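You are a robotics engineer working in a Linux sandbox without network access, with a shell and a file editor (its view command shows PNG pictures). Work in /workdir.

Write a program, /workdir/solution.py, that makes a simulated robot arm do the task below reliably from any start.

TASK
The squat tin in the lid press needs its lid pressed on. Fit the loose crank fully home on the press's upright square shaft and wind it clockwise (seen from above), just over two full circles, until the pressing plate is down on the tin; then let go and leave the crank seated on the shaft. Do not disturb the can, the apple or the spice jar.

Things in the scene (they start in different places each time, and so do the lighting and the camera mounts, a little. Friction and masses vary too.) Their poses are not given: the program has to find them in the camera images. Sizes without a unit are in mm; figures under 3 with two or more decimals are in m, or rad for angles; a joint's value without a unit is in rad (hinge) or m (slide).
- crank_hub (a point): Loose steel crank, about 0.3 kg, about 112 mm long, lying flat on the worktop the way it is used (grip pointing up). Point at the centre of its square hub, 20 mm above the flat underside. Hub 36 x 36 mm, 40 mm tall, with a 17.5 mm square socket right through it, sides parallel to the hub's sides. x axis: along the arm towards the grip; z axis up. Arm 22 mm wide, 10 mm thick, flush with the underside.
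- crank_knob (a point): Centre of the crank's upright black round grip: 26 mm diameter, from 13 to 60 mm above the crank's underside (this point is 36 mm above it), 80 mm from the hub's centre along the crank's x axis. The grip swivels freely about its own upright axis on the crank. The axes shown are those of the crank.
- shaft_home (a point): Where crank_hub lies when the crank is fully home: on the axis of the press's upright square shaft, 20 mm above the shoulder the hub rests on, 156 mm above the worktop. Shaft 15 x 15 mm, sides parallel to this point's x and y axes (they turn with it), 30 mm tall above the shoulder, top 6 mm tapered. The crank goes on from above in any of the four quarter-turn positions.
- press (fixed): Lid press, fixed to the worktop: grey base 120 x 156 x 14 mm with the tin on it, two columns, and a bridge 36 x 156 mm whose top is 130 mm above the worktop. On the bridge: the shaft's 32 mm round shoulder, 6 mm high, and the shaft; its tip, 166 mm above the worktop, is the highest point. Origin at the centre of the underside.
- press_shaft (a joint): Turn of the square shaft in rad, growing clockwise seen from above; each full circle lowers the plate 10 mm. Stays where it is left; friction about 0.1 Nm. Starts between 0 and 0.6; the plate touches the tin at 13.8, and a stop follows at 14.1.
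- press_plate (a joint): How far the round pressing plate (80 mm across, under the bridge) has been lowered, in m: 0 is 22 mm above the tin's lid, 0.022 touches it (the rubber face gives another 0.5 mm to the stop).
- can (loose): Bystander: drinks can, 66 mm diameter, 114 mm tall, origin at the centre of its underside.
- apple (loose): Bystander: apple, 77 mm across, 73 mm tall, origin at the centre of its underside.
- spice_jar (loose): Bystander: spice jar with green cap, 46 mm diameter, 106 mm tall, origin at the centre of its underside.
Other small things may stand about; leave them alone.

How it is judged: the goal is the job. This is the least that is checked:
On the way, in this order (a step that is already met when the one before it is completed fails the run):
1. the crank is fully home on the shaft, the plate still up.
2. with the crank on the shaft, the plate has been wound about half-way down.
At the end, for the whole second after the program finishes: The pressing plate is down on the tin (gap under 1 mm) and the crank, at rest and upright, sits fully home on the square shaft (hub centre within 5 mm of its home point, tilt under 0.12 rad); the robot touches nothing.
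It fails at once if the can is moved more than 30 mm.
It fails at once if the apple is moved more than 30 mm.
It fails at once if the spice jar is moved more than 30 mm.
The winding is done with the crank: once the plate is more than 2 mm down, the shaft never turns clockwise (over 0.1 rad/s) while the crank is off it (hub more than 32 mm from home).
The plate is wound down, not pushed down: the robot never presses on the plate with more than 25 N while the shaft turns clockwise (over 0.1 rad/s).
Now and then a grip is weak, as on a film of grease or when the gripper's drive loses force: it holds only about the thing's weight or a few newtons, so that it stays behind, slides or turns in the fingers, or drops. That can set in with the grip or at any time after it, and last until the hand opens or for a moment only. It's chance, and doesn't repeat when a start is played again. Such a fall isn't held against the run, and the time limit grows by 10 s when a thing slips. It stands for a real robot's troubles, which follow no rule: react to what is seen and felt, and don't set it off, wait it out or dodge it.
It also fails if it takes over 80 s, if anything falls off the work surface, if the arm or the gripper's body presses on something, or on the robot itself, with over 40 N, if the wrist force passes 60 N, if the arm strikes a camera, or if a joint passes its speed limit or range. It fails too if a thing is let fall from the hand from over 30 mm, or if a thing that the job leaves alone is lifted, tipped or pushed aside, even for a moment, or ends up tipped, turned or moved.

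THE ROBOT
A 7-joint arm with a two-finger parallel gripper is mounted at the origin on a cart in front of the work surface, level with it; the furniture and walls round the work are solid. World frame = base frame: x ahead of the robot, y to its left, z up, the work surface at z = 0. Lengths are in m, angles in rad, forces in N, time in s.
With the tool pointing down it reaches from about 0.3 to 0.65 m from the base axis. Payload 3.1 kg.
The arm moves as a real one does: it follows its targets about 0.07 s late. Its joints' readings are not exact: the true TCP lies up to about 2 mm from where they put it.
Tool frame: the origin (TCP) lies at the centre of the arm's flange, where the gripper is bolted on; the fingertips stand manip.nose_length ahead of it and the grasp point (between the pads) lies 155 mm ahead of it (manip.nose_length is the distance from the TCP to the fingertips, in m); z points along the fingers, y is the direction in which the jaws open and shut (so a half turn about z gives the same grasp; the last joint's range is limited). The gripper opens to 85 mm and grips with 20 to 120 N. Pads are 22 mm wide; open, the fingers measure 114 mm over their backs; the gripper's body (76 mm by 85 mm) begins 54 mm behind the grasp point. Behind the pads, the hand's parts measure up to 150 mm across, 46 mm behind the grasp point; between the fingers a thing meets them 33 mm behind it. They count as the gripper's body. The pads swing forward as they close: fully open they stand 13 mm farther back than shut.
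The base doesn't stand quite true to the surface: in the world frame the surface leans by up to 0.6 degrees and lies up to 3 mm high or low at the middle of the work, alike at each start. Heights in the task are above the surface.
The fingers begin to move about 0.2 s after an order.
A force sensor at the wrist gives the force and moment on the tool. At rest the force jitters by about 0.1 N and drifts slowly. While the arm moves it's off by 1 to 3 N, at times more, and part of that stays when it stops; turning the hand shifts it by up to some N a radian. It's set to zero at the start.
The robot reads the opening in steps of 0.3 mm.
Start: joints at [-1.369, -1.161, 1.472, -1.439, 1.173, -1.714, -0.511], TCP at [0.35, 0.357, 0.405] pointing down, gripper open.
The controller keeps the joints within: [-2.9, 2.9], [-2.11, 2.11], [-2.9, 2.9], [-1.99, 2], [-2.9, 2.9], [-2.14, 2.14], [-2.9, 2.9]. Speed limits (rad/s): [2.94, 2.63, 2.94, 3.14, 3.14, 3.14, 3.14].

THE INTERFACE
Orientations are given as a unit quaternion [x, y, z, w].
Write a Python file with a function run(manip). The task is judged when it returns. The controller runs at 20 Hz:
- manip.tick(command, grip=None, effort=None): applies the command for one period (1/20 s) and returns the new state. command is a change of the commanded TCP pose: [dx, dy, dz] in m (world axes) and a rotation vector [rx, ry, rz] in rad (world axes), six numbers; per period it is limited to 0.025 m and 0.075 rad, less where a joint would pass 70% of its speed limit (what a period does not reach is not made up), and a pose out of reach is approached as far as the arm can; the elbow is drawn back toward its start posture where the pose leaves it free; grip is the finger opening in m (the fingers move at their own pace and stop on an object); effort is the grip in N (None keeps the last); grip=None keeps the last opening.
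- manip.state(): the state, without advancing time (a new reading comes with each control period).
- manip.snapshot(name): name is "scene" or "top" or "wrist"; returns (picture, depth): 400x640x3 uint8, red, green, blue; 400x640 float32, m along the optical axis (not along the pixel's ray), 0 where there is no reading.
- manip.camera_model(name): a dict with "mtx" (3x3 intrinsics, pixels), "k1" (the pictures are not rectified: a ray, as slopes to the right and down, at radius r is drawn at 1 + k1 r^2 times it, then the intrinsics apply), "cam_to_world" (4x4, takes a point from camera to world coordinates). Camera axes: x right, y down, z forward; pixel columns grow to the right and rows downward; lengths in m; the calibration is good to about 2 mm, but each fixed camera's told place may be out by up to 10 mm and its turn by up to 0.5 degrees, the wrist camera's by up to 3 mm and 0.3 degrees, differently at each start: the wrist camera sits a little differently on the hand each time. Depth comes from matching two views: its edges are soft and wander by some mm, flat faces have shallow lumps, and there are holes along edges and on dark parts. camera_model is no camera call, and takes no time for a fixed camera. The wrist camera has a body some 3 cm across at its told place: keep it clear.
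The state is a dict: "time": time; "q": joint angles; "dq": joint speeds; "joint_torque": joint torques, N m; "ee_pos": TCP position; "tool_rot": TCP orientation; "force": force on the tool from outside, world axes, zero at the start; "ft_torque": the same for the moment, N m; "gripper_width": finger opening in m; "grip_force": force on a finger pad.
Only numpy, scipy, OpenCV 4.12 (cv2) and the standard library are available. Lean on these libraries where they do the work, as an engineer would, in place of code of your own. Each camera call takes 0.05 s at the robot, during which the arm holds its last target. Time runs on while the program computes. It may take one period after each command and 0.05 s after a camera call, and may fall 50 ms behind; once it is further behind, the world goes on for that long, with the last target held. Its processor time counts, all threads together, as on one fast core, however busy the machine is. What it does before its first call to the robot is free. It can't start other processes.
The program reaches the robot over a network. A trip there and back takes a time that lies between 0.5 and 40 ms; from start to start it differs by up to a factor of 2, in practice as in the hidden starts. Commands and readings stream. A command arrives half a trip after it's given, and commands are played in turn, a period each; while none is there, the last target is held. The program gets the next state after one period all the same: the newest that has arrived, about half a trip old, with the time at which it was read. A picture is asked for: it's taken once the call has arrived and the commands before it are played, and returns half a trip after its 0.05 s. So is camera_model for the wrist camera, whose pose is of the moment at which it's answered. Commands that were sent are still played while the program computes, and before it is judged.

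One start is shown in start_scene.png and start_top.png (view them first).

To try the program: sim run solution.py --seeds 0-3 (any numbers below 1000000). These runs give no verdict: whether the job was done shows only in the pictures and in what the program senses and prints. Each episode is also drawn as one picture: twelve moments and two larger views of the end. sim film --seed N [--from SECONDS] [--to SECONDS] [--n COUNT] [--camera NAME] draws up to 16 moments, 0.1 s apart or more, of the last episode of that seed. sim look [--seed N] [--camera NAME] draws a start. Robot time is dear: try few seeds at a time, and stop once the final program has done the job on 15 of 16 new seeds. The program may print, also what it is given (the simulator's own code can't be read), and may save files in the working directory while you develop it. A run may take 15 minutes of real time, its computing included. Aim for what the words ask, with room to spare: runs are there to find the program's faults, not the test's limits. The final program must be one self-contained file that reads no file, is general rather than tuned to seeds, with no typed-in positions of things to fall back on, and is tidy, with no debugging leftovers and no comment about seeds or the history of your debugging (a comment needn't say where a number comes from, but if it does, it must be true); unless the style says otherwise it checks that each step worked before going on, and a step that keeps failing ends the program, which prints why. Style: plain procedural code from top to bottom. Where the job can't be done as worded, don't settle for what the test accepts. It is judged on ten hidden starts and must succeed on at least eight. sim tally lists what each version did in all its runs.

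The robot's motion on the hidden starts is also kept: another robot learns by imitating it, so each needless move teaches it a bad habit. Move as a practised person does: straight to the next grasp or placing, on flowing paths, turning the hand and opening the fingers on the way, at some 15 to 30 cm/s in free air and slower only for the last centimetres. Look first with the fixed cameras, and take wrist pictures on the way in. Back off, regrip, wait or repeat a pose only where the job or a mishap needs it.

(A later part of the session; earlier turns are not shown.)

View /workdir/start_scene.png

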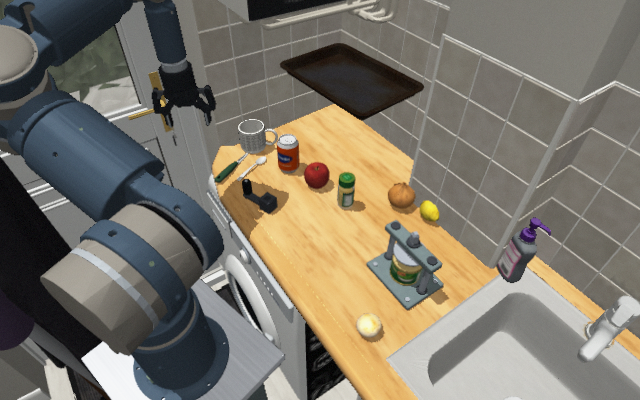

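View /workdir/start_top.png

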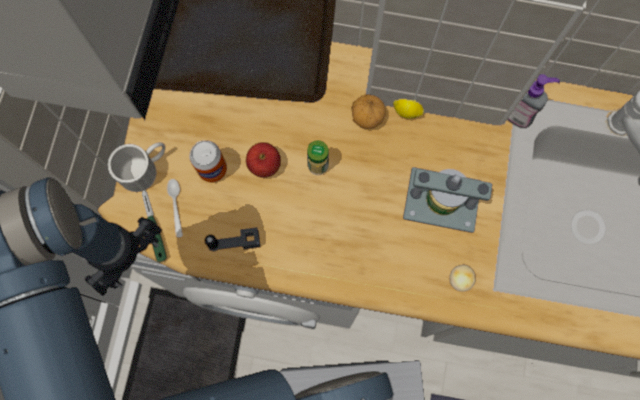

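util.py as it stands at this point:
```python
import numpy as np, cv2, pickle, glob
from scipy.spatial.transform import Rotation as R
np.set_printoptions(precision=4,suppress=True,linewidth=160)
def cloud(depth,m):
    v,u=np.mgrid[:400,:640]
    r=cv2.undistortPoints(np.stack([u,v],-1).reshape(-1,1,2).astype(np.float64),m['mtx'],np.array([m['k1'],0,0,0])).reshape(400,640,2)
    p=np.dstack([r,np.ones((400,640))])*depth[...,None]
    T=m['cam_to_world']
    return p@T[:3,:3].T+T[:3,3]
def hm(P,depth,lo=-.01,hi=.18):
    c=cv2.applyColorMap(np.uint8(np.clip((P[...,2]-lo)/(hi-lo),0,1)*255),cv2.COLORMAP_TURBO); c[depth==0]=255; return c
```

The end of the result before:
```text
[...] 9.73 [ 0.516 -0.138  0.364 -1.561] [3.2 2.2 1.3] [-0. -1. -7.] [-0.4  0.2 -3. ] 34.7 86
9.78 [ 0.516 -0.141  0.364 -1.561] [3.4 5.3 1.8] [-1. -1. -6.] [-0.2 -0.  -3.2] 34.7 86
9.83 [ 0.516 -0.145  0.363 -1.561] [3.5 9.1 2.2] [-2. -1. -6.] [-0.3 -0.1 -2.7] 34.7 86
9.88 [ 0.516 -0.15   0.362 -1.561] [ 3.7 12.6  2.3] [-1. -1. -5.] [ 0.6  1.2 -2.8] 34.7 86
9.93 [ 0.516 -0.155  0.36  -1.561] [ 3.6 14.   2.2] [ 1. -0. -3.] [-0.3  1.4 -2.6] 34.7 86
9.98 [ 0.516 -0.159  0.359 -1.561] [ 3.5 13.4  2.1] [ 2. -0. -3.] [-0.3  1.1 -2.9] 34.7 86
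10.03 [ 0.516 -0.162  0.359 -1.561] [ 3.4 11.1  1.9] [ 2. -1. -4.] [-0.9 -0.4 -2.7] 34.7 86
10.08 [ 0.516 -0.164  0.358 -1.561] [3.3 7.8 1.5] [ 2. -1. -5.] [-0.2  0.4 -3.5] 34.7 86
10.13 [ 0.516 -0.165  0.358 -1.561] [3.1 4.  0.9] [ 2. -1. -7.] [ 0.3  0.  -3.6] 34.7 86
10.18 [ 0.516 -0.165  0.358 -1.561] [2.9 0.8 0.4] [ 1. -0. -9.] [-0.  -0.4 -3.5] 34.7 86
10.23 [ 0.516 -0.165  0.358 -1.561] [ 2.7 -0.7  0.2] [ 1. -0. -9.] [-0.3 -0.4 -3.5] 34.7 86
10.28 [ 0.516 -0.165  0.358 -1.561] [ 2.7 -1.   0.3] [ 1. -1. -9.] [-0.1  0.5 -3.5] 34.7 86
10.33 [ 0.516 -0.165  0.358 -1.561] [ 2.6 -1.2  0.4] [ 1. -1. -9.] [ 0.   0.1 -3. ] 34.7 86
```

```bash
cd /workdir; cat > an.py <<'E'
from util import *
from scipy.optimize import least_squares
Ds=[pickle.load(open(f,'rb')) for f in sorted(glob.glob('data/p1*'))]
for t,s in Ds[2]['log']:
    if 6.5<s['time']<7.5: print('%.2f'%s['time'],t.round(3),s['q'].round(3))
S=[s for d in Ds for t,s in d['log'][::3]]
Q=np.array([s['q'] for s in S]);P=np.array([s['ee_pos'] for s in S]);RR=R.from_quat([s['tool_rot'] for s in S])
import itertools
best=[]
ax={'x':[1,0,0],'X':[-1,0,0],'y':[0,1,0],'Y':[0,-1,0],'z':[0,0,1],'Z':[0,0,-1]}
for c in itertools.product('zZ','xXyY','zZ','xXyY','zZ','xXyY','zZ'):
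    r=R.identity(len(Q[::10]))
    for i,a in enumerate(c): r=r*R.from_rotvec(Q[::10,i:i+1]*ax[a])
    e=r.inv()*RR[::10]; best.append(((e*e[0].inv()).magnitude().max(),c,e[0].as_rotvec()))
best.sort(key=lambda b:b[0]); print(best[:4])
for b in best[:2]:
    c=b[1]; r=R.identity(len(Q)); A=[]
    for i,a in enumerate(c): r=r*R.from_rotvec(Q[:,i:i+1]*ax[a]); A.append(r.as_matrix())
    A=np.concatenate([A[0],A[2],A[4],A[5]],2).reshape(-1,12)
    x=np.linalg.lstsq(A,P.ravel(),rcond=1e-6); print(x[0].reshape(-1,3),np.std(A@x[0]-P.ravel()))
# clouds relative to TCP
rows=[]
for d,n in ((Ds[0],'pre'),(Ds[1],'grasp'),(Ds[2],'lift'),(Ds[0],'s45')):
    X=np.vstack([cloud(*d[n+k][1:])[d[n+k][1]>0] for k in ('top','scene')]); T=d[n][3][:3,3]; print(T); X=X-T
    X=X[(X[:,2]>.1)&(X[:,2]<.5)&(abs(X[:,:2]).max(1)<.3)]; X=X[np.argsort(X[:,2])]
    im=np.zeros((601,601,3),np.uint8); col=cv2.applyColorMap(np.uint8((X[:,2]-.1)/.4*255)[:,None],cv2.COLORMAP_TURBO)[:,0]
    im[((.3-X[:,0])*1000).astype(int),((.3-X[:,1])*1000).astype(int)]=col
    i2=np.zeros((401,601,3),np.uint8); X=X[np.argsort(-X[:,0])];col=cv2.applyColorMap(np.uint8((X[:,0]+.3)/.6*255)[:,None],cv2.COLORMAP_TURBO)[:,0]
    k=X[:,0]>-.08;X=X[k]; i2[((.5-X[:,2])*1000).astype(int),((.3-X[:,1])*1000).astype(int)]=col[k]
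    for a in (im,i2): a[:]=cv2.dilate(a,np.ones((2,2)));a[::50]=128;a[:,::50]=128
    rows.append(np.vstack([im,i2]))
cv2.imwrite('m.png',cv2.resize(np.hstack(rows),None,fx=.8,fy=.8,interpolation=cv2.INTER_AREA))
E
python3 an.py
```

View /workdir/m.png

```text
6.53 [ 0.461  0.088  0.214 -1.561] [-1.935 -1.505  1.64  -1.752  1.523 -1.489  1.019]
6.58 [ 0.45   0.083  0.217 -1.561] [-1.93  -1.504  1.64  -1.767  1.521 -1.49   1.002]
6.63 [ 0.439  0.077  0.22  -1.561] [-1.922 -1.502  1.638 -1.797  1.518 -1.491  0.98 ]
6.68 [ 0.427  0.072  0.223 -1.561] [-1.912 -1.498  1.633 -1.837  1.514 -1.493  0.952]
6.73 [ 0.416  0.067  0.226 -1.561] [-1.901 -1.492  1.626 -1.882  1.509 -1.495  0.921]
6.78 [ 0.407  0.063  0.228 -1.561] [-1.892 -1.485  1.618 -1.925  1.504 -1.498  0.889]
6.83 [ 0.402  0.061  0.23  -1.561] [-1.886 -1.486  1.601 -1.962  1.505 -1.523  0.855]
6.88 [ 0.4    0.06   0.23  -1.561] [-1.893 -1.511  1.558 -1.987  1.529 -1.597  0.82 ]
6.93 [ 0.4    0.06   0.231 -1.561] [-1.914 -1.567  1.487 -1.993  1.57  -1.69   0.797]
6.98 [ 0.4    0.059  0.236 -1.561] [-1.937 -1.632  1.419 -1.993  1.596 -1.747  0.785]
7.03 [ 0.4    0.058  0.243 -1.561] [-1.949 -1.675  1.386 -1.992  1.599 -1.762  0.781]
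7.08 [ 0.4    0.057  0.252 -1.561] [-1.954 -1.687  1.381 -1.988  1.595 -1.768  0.779]
7.13 [ 0.4    0.055  0.264 -1.561] [-1.958 -1.678  1.381 -1.98   1.58  -1.777  0.778]
7.18 [ 0.4    0.053  0.277 -1.561] [-1.963 -1.658  1.377 -1.97   1.558 -1.785  0.778]
7.23 [ 0.4    0.051  0.29  -1.561] [-1.97  -1.632  1.362 -1.957  1.533 -1.795  0.778]
7.28 [ 0.4    0.049  0.305 -1.561] [-1.978 -1.603  1.339 -1.942  1.505 -1.807  0.778]
7.33 [ 0.4    0.047  0.318 -1.561] [-1.986 -1.573  1.314 -1.924  1.475 -1.819  0.778]
7.38 [ 0.4    0.045  0.331 -1.561] [-1.995 -1.544  1.29  -1.904  1.446 -1.832  0.78 ]
7.43 [ 0.4    0.043  0.343 -1.561] [-2.003 -1.515  1.268 -1.883  1.419 -1.845  0.784]
7.48 [ 0.4    0.042  0.352 -1.561] [-2.01  -1.488  1.249 -1.862  1.394 -1.858  0.788]
[(np.float64(8.0010303126866945e-16), ('z', 'y', 'z', 'Y', 'z', 'Y', 'z'), array([-0.    ,  0.    , -3.1415])), (np.float64(0.08120599437263261), ('z', 'X', 'z', 'x', 'z', 'x', 'z'), array([ 0.0004, -0.0011,  0.0001])), (np.float64(0.08120599437263291), ('z', 'x', 'z', 'X', 'z', 'X', 'z'), array([-0.0011, -0.0004,  0.0001])), (np.float64(0.11485051009962322), ('z', 'Y', 'z', 'y', 'z', 'y', 'z'), array([-0.0024,  0.0011, -3.1415]))]
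[[ 0.      0.0998  0.3195]
 [ 0.     -0.0873  0.3834]
 [ 0.     -0.0319  0.3223]
 [ 0.     -0.0319  0.1933]] 3.0745873471348814e-16
[[-0.4246  0.5507  0.0799]
 [-0.146  -0.0122  0.3524]
 [ 0.116  -0.1698  0.3182]
 [ 0.116   0.4381 -0.1099]] 0.009098470876918183
[0.4275 0.1943 0.2484]
[0.4448 0.1592 0.1793]
[0.4027 0.0414 0.3667]
[ 0.492  -0.2304  0.3585]
```

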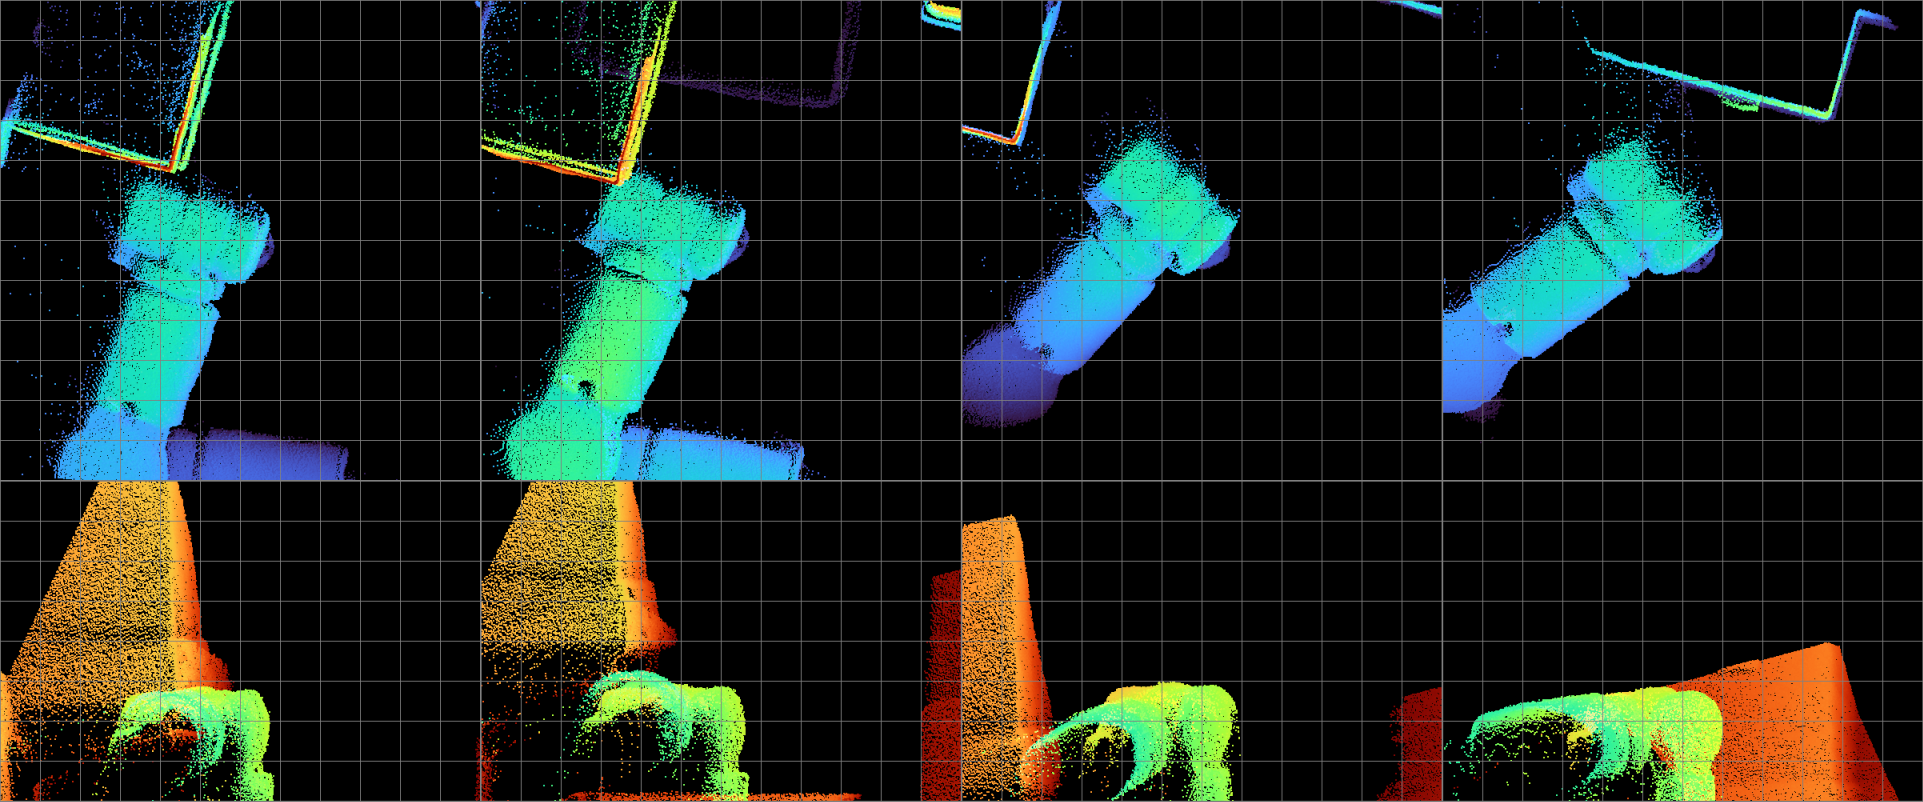

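```bash
cd /workdir; cat > kin.py <<'E'
from util import *
from scipy.spatial import cKDTree
AX=np.array([[0,0,1],[0,1,0],[0,0,1],[0,-1,0],[0,0,1],[0,-1,0],[0,0,1.]])
OFF=np.array([[0,.0998,.3195],[0,0,0],[0,-.0873,.3834],[0,0,0],[0,-.0638,.3223],[0,0,.1933],[0,0,0]])
Q0=np.array([-1.369,-1.161,1.472,-1.439,1.173,-1.714,-.511])
def fk(q):
    r=np.eye(3);p=np.zeros(3);A=[];O=[]
    for i in range(7):
        A.append(r@AX[i]);O.append(p);r=r@cv2.Rodrigues(AX[i]*q[i])[0];p=p+r@OFF[i]
    A=np.array(A);O=np.array(O)
    return p,r@np.diag([-1,-1,1]),np.vstack([np.cross(A,p-O).T,A.T]),O[5],A[5]
def ik(q,p,r,k,W=np.ones(7),n=2):
    for i in range(n):
        P,Rm,J,_,_=fk(q); e=np.r_[p-P,cv2.Rodrigues(r@Rm.T)[0].ravel()]; Ji=np.linalg.pinv(J)
        q=q+Ji@e+(k*(np.eye(7)-Ji@J)@(W*(Q0-q)) if i==0 else 0)
    return q
def down(y,l=0): return (R.from_euler('ZY',[y,-l])*R.from_euler('x',np.pi)).as_matrix()
Ds=[pickle.load(open(f,'rb')) for f in sorted(glob.glob('data/p1*'))]
E
cat > an.py <<'E'
from kin import *
for W in (np.ones(7),np.r_[np.ones(6),0],np.r_[0,np.ones(5),0]):
  for k in (0,.02,.05,.1,.2,.5):
    out=[]
    for d in Ds:
        q=Q0.copy();E=[]
        for t,s in d['log']:
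            q=ik(q,t[:3],down(t[3]),k,W);E.append(q-s['q'])
        g=[i for i,(t,s) in enumerate(d['log']) if s['grip_force']>50][5]
        out+=[abs(E[g]).max(),abs(E[-1]).max()]
    print(W,k,np.array(out))
# housing in its own frame
for d,n in ((Ds[0],'s75'),(Ds[1],'s75'),(Ds[2],'lift'),(Ds[0],'s45')):
    T=d[n][3][:3,3]; s=min((s for t,s in d['log']),key=lambda s:np.linalg.norm(s['ee_pos']-T)); _,_,_,w,a=fk(s['q']); w=T+[0,0,.1933]
    for k in ('top','scene'):
        X=cloud(*d[n+k][1:])[d[n+k][1]>0]-w; X=X[np.linalg.norm(X,axis=1)<.17]; l=X@a; f=X@np.cross(-a,[0,0,1])
        print(k,a,[ (b,round(np.median(np.hypot(f,X[:,2])[m])*1000),int(m.sum())) for b in range(-160,50,10) if (m:=(abs(l*1000-b)<5)&(f>-.02)&(X[:,2]>0)).sum()>3])
for d in Ds:
    for k in ('top','lifttop','liftscene','s45top'):
        X=cloud(*d[k][1:])[d[k][1]>0]; X=X[(X[:,0]>.5)&(X[:,0]<.6)&(X[:,1]>.22)&(X[:,1]<.4)&(X[:,2]>.35)]
        if len(X): print(k,len(X),np.percentile(X,[.2,1,3],axis=0).T.ravel())
E
python3 an.py
```

```text
[1. 1. 1. 1. 1. 1. 1.] 0 [0.0546 0.0812 0.0306 0.1123 0.0606 0.0617]
[1. 1. 1. 1. 1. 1. 1.] 0.02 [0.0147 0.0665 0.0063 0.1165 0.0138 0.0503]
[1. 1. 1. 1. 1. 1. 1.] 0.05 [0.0392 0.048  0.022  0.1035 0.0029 0.0357]
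[1. 1. 1. 1. 1. 1. 1.] 0.1 [0.0474 0.0445 0.0276 0.0988 0.0064 0.0327]
[1. 1. 1. 1. 1. 1. 1.] 0.2 [0.0491 0.0434 0.029  0.0972 0.0073 0.0318]
[1. 1. 1. 1. 1. 1. 1.] 0.5 [0.0491 0.0432 0.0291 0.0967 0.0073 0.0316]
[1. 1. 1. 1. 1. 1. 0.] 0 [0.0546 0.0812 0.0306 0.1123 0.0606 0.0617]
[1. 1. 1. 1. 1. 1. 0.] 0.02 [0.1001 0.2093 0.0706 0.2027 0.0673 0.1773]
[1. 1. 1. 1. 1. 1. 0.] 0.05 [0.1483 0.1893 0.1035 0.2008 0.096  0.168 ]
[1. 1. 1. 1. 1. 1. 0.] 0.1 [0.1531 0.1737 0.1045 0.1924 0.0933 0.1561]
[1. 1. 1. 1. 1. 1. 0.] 0.2 [0.1505 0.1677 0.1008 0.1865 0.0898 0.1503]
[1. 1. 1. 1. 1. 1. 0.] 0.5 [0.1501 0.166  0.1002 0.1843 0.0893 0.1485]
[0. 1. 1. 1. 1. 1. 0.] 0 [0.0546 0.0812 0.0306 0.1123 0.0606 0.0617]
[0. 1. 1. 1. 1. 1. 0.] 0.02 [0.0824 0.1437 0.0539 0.1478 0.0443 0.1145]
[0. 1. 1. 1. 1. 1. 0.] 0.05 [0.1299 0.1014 0.0839 0.1218 0.0706 0.0858]
[0. 1. 1. 1. 1. 1. 0.] 0.1 [0.1367 0.0767 0.0861 0.1026 0.0695 0.0667]
[0. 1. 1. 1. 1. 1. 0.] 0.2 [0.1353 0.0682 0.0833 0.0937 0.0675 0.0588]
[0. 1. 1. 1. 1. 1. 0.] 0.5 [0.135  0.0657 0.0828 0.0911 0.0673 0.0565]
top [-0.777  -0.6295 -0.0001] [(-150, 26, 22), (-140, 39, 98), (-130, 39, 190), (-120, 38, 207), (-110, 39, 197), (-100, 39, 196), (-90, 38, 215), (-80, 39, 159), (-70, 45, 186), (-60, 45, 216), (-50, 42, 256), (-40, 40, 208), (-30, 40, 211), (-20, 32, 264), (-10, 38, 170), (0, 41, 216), (10, 40, 233), (20, 26, 171)]
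scene [-0.777  -0.6295 -0.0001] [(-150, 36, 5), (-140, 40, 10), (-130, 41, 16), (-120, 42, 28), (-110, 42, 41), (-100, 42, 42), (-90, 43, 40), (-80, 45, 24), (-70, 47, 28), (-60, 48, 41), (-50, 49, 74), (-40, 46, 179), (-30, 44, 83), (-20, 43, 102), (-10, 42, 76), (0, 43, 52), (10, 44, 73), (20, 38, 635), (30, 20, 548)]
top [-0.746  -0.666   0.0052] [(-160, 23, 12), (-150, 37, 63), (-140, 41, 184), (-130, 40, 196), (-120, 40, 203), (-110, 41, 184), (-100, 41, 202), (-90, 39, 205), (-80, 43, 152), (-70, 47, 236), (-60, 46, 243), (-50, 42, 261), (-40, 42, 216), (-30, 37, 293), (-20, 40, 145), (-10, 42, 196), (0, 42, 237), (10, 30, 327)]
scene [-0.746  -0.666   0.0052] [(-80, 54, 6), (-70, 53, 5), (-60, 53, 20), (-50, 49, 97), (-40, 46, 82), (-30, 46, 100), (-20, 46, 53), (-10, 48, 53), (0, 48, 128), (10, 33, 1093), (20, 20, 63)]
top [-0.6866 -0.727  -0.0052] [(-160, 25, 13), (-150, 34, 41), (-140, 46, 211), (-130, 47, 330), (-120, 48, 323), (-110, 48, 338), (-100, 48, 351), (-90, 47, 380), (-80, 46, 280), (-70, 52, 315), (-60, 53, 369), (-50, 52, 432), (-40, 48, 369), (-30, 48, 360), (-20, 43, 426), (-10, 47, 281), (0, 49, 352), (10, 49, 426), (20, 32, 413)]
scene [-0.6866 -0.727  -0.0052] [(-100, 50, 4), (-70, 51, 5), (-60, 50, 15), (-50, 50, 52), (-40, 49, 56), (-30, 50, 93), (-20, 48, 93), (-10, 49, 46), (0, 50, 67), (10, 42, 531), (20, 24, 591)]
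top [-0.799  -0.6014 -0.0001] [(-150, 22, 22), (-140, 38, 106), (-130, 39, 195), (-120, 39, 201), (-110, 39, 207), (-100, 40, 195), (-90, 39, 215), (-80, 39, 169), (-70, 45, 190), (-60, 45, 204), (-50, 43, 227), (-40, 40, 200), (-30, 41, 207), (-20, 32, 251), (-10, 39, 184), (0, 41, 212), (10, 39, 232), (20, 24, 129)]
scene [-0.799  -0.6014 -0.0001] [(-160, 35, 15), (-150, 43, 4), (-140, 41, 8), (-130, 41, 25), (-120, 42, 46), (-110, 42, 49), (-100, 43, 50), (-90, 43, 47), (-80, 44, 31), (-70, 46, 24), (-60, 48, 54), (-50, 48, 73), (-40, 46, 210), (-30, 43, 94), (-20, 43, 115), (-10, 41, 89), (0, 44, 51), (10, 44, 88), (20, 39, 625), (30, 21, 591)]
top 14809 [0.5138 0.5151 0.5163 0.2563 0.2594 0.2614 0.4206 0.4642 0.4829]
lifttop 14932 [0.5132 0.5149 0.5161 0.2551 0.2578 0.2605 0.4458 0.4691 0.4843]
liftscene 440 [0.5102 0.5119 0.5168 0.227  0.2441 0.2544 0.4711 0.4889 0.4944]
s45top 14917 [0.5145 0.5157 0.5168 0.2544 0.2576 0.2608 0.4355 0.4675 0.4836]
top 13874 [0.5147 0.5161 0.5174 0.2634 0.2661 0.2696 0.4524 0.4749 0.4896]
lifttop 13853 [0.515  0.5163 0.5176 0.2633 0.2668 0.2706 0.4399 0.4713 0.4881]
liftscene 103 [0.5012 0.5013 0.5073 0.2417 0.2439 0.2561 0.4942 0.4943 0.4946]
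s45top 13972 [0.5157 0.5166 0.5175 0.2626 0.2657 0.2693 0.4524 0.4749 0.4893]
top 14832 [0.5243 0.5254 0.5264 0.2505 0.2531 0.2556 0.452  0.4757 0.492 ]
lifttop 14924 [0.5235 0.5248 0.5259 0.2487 0.2521 0.2553 0.4422 0.4731 0.4914]
liftscene 177 [0.5014 0.5046 0.508  0.2331 0.2434 0.254  0.3643 0.4755 0.5039]
s45top 14864 [0.5238 0.5248 0.5258 0.2505 0.2531 0.2554 0.4362 0.4734 0.4912]
```

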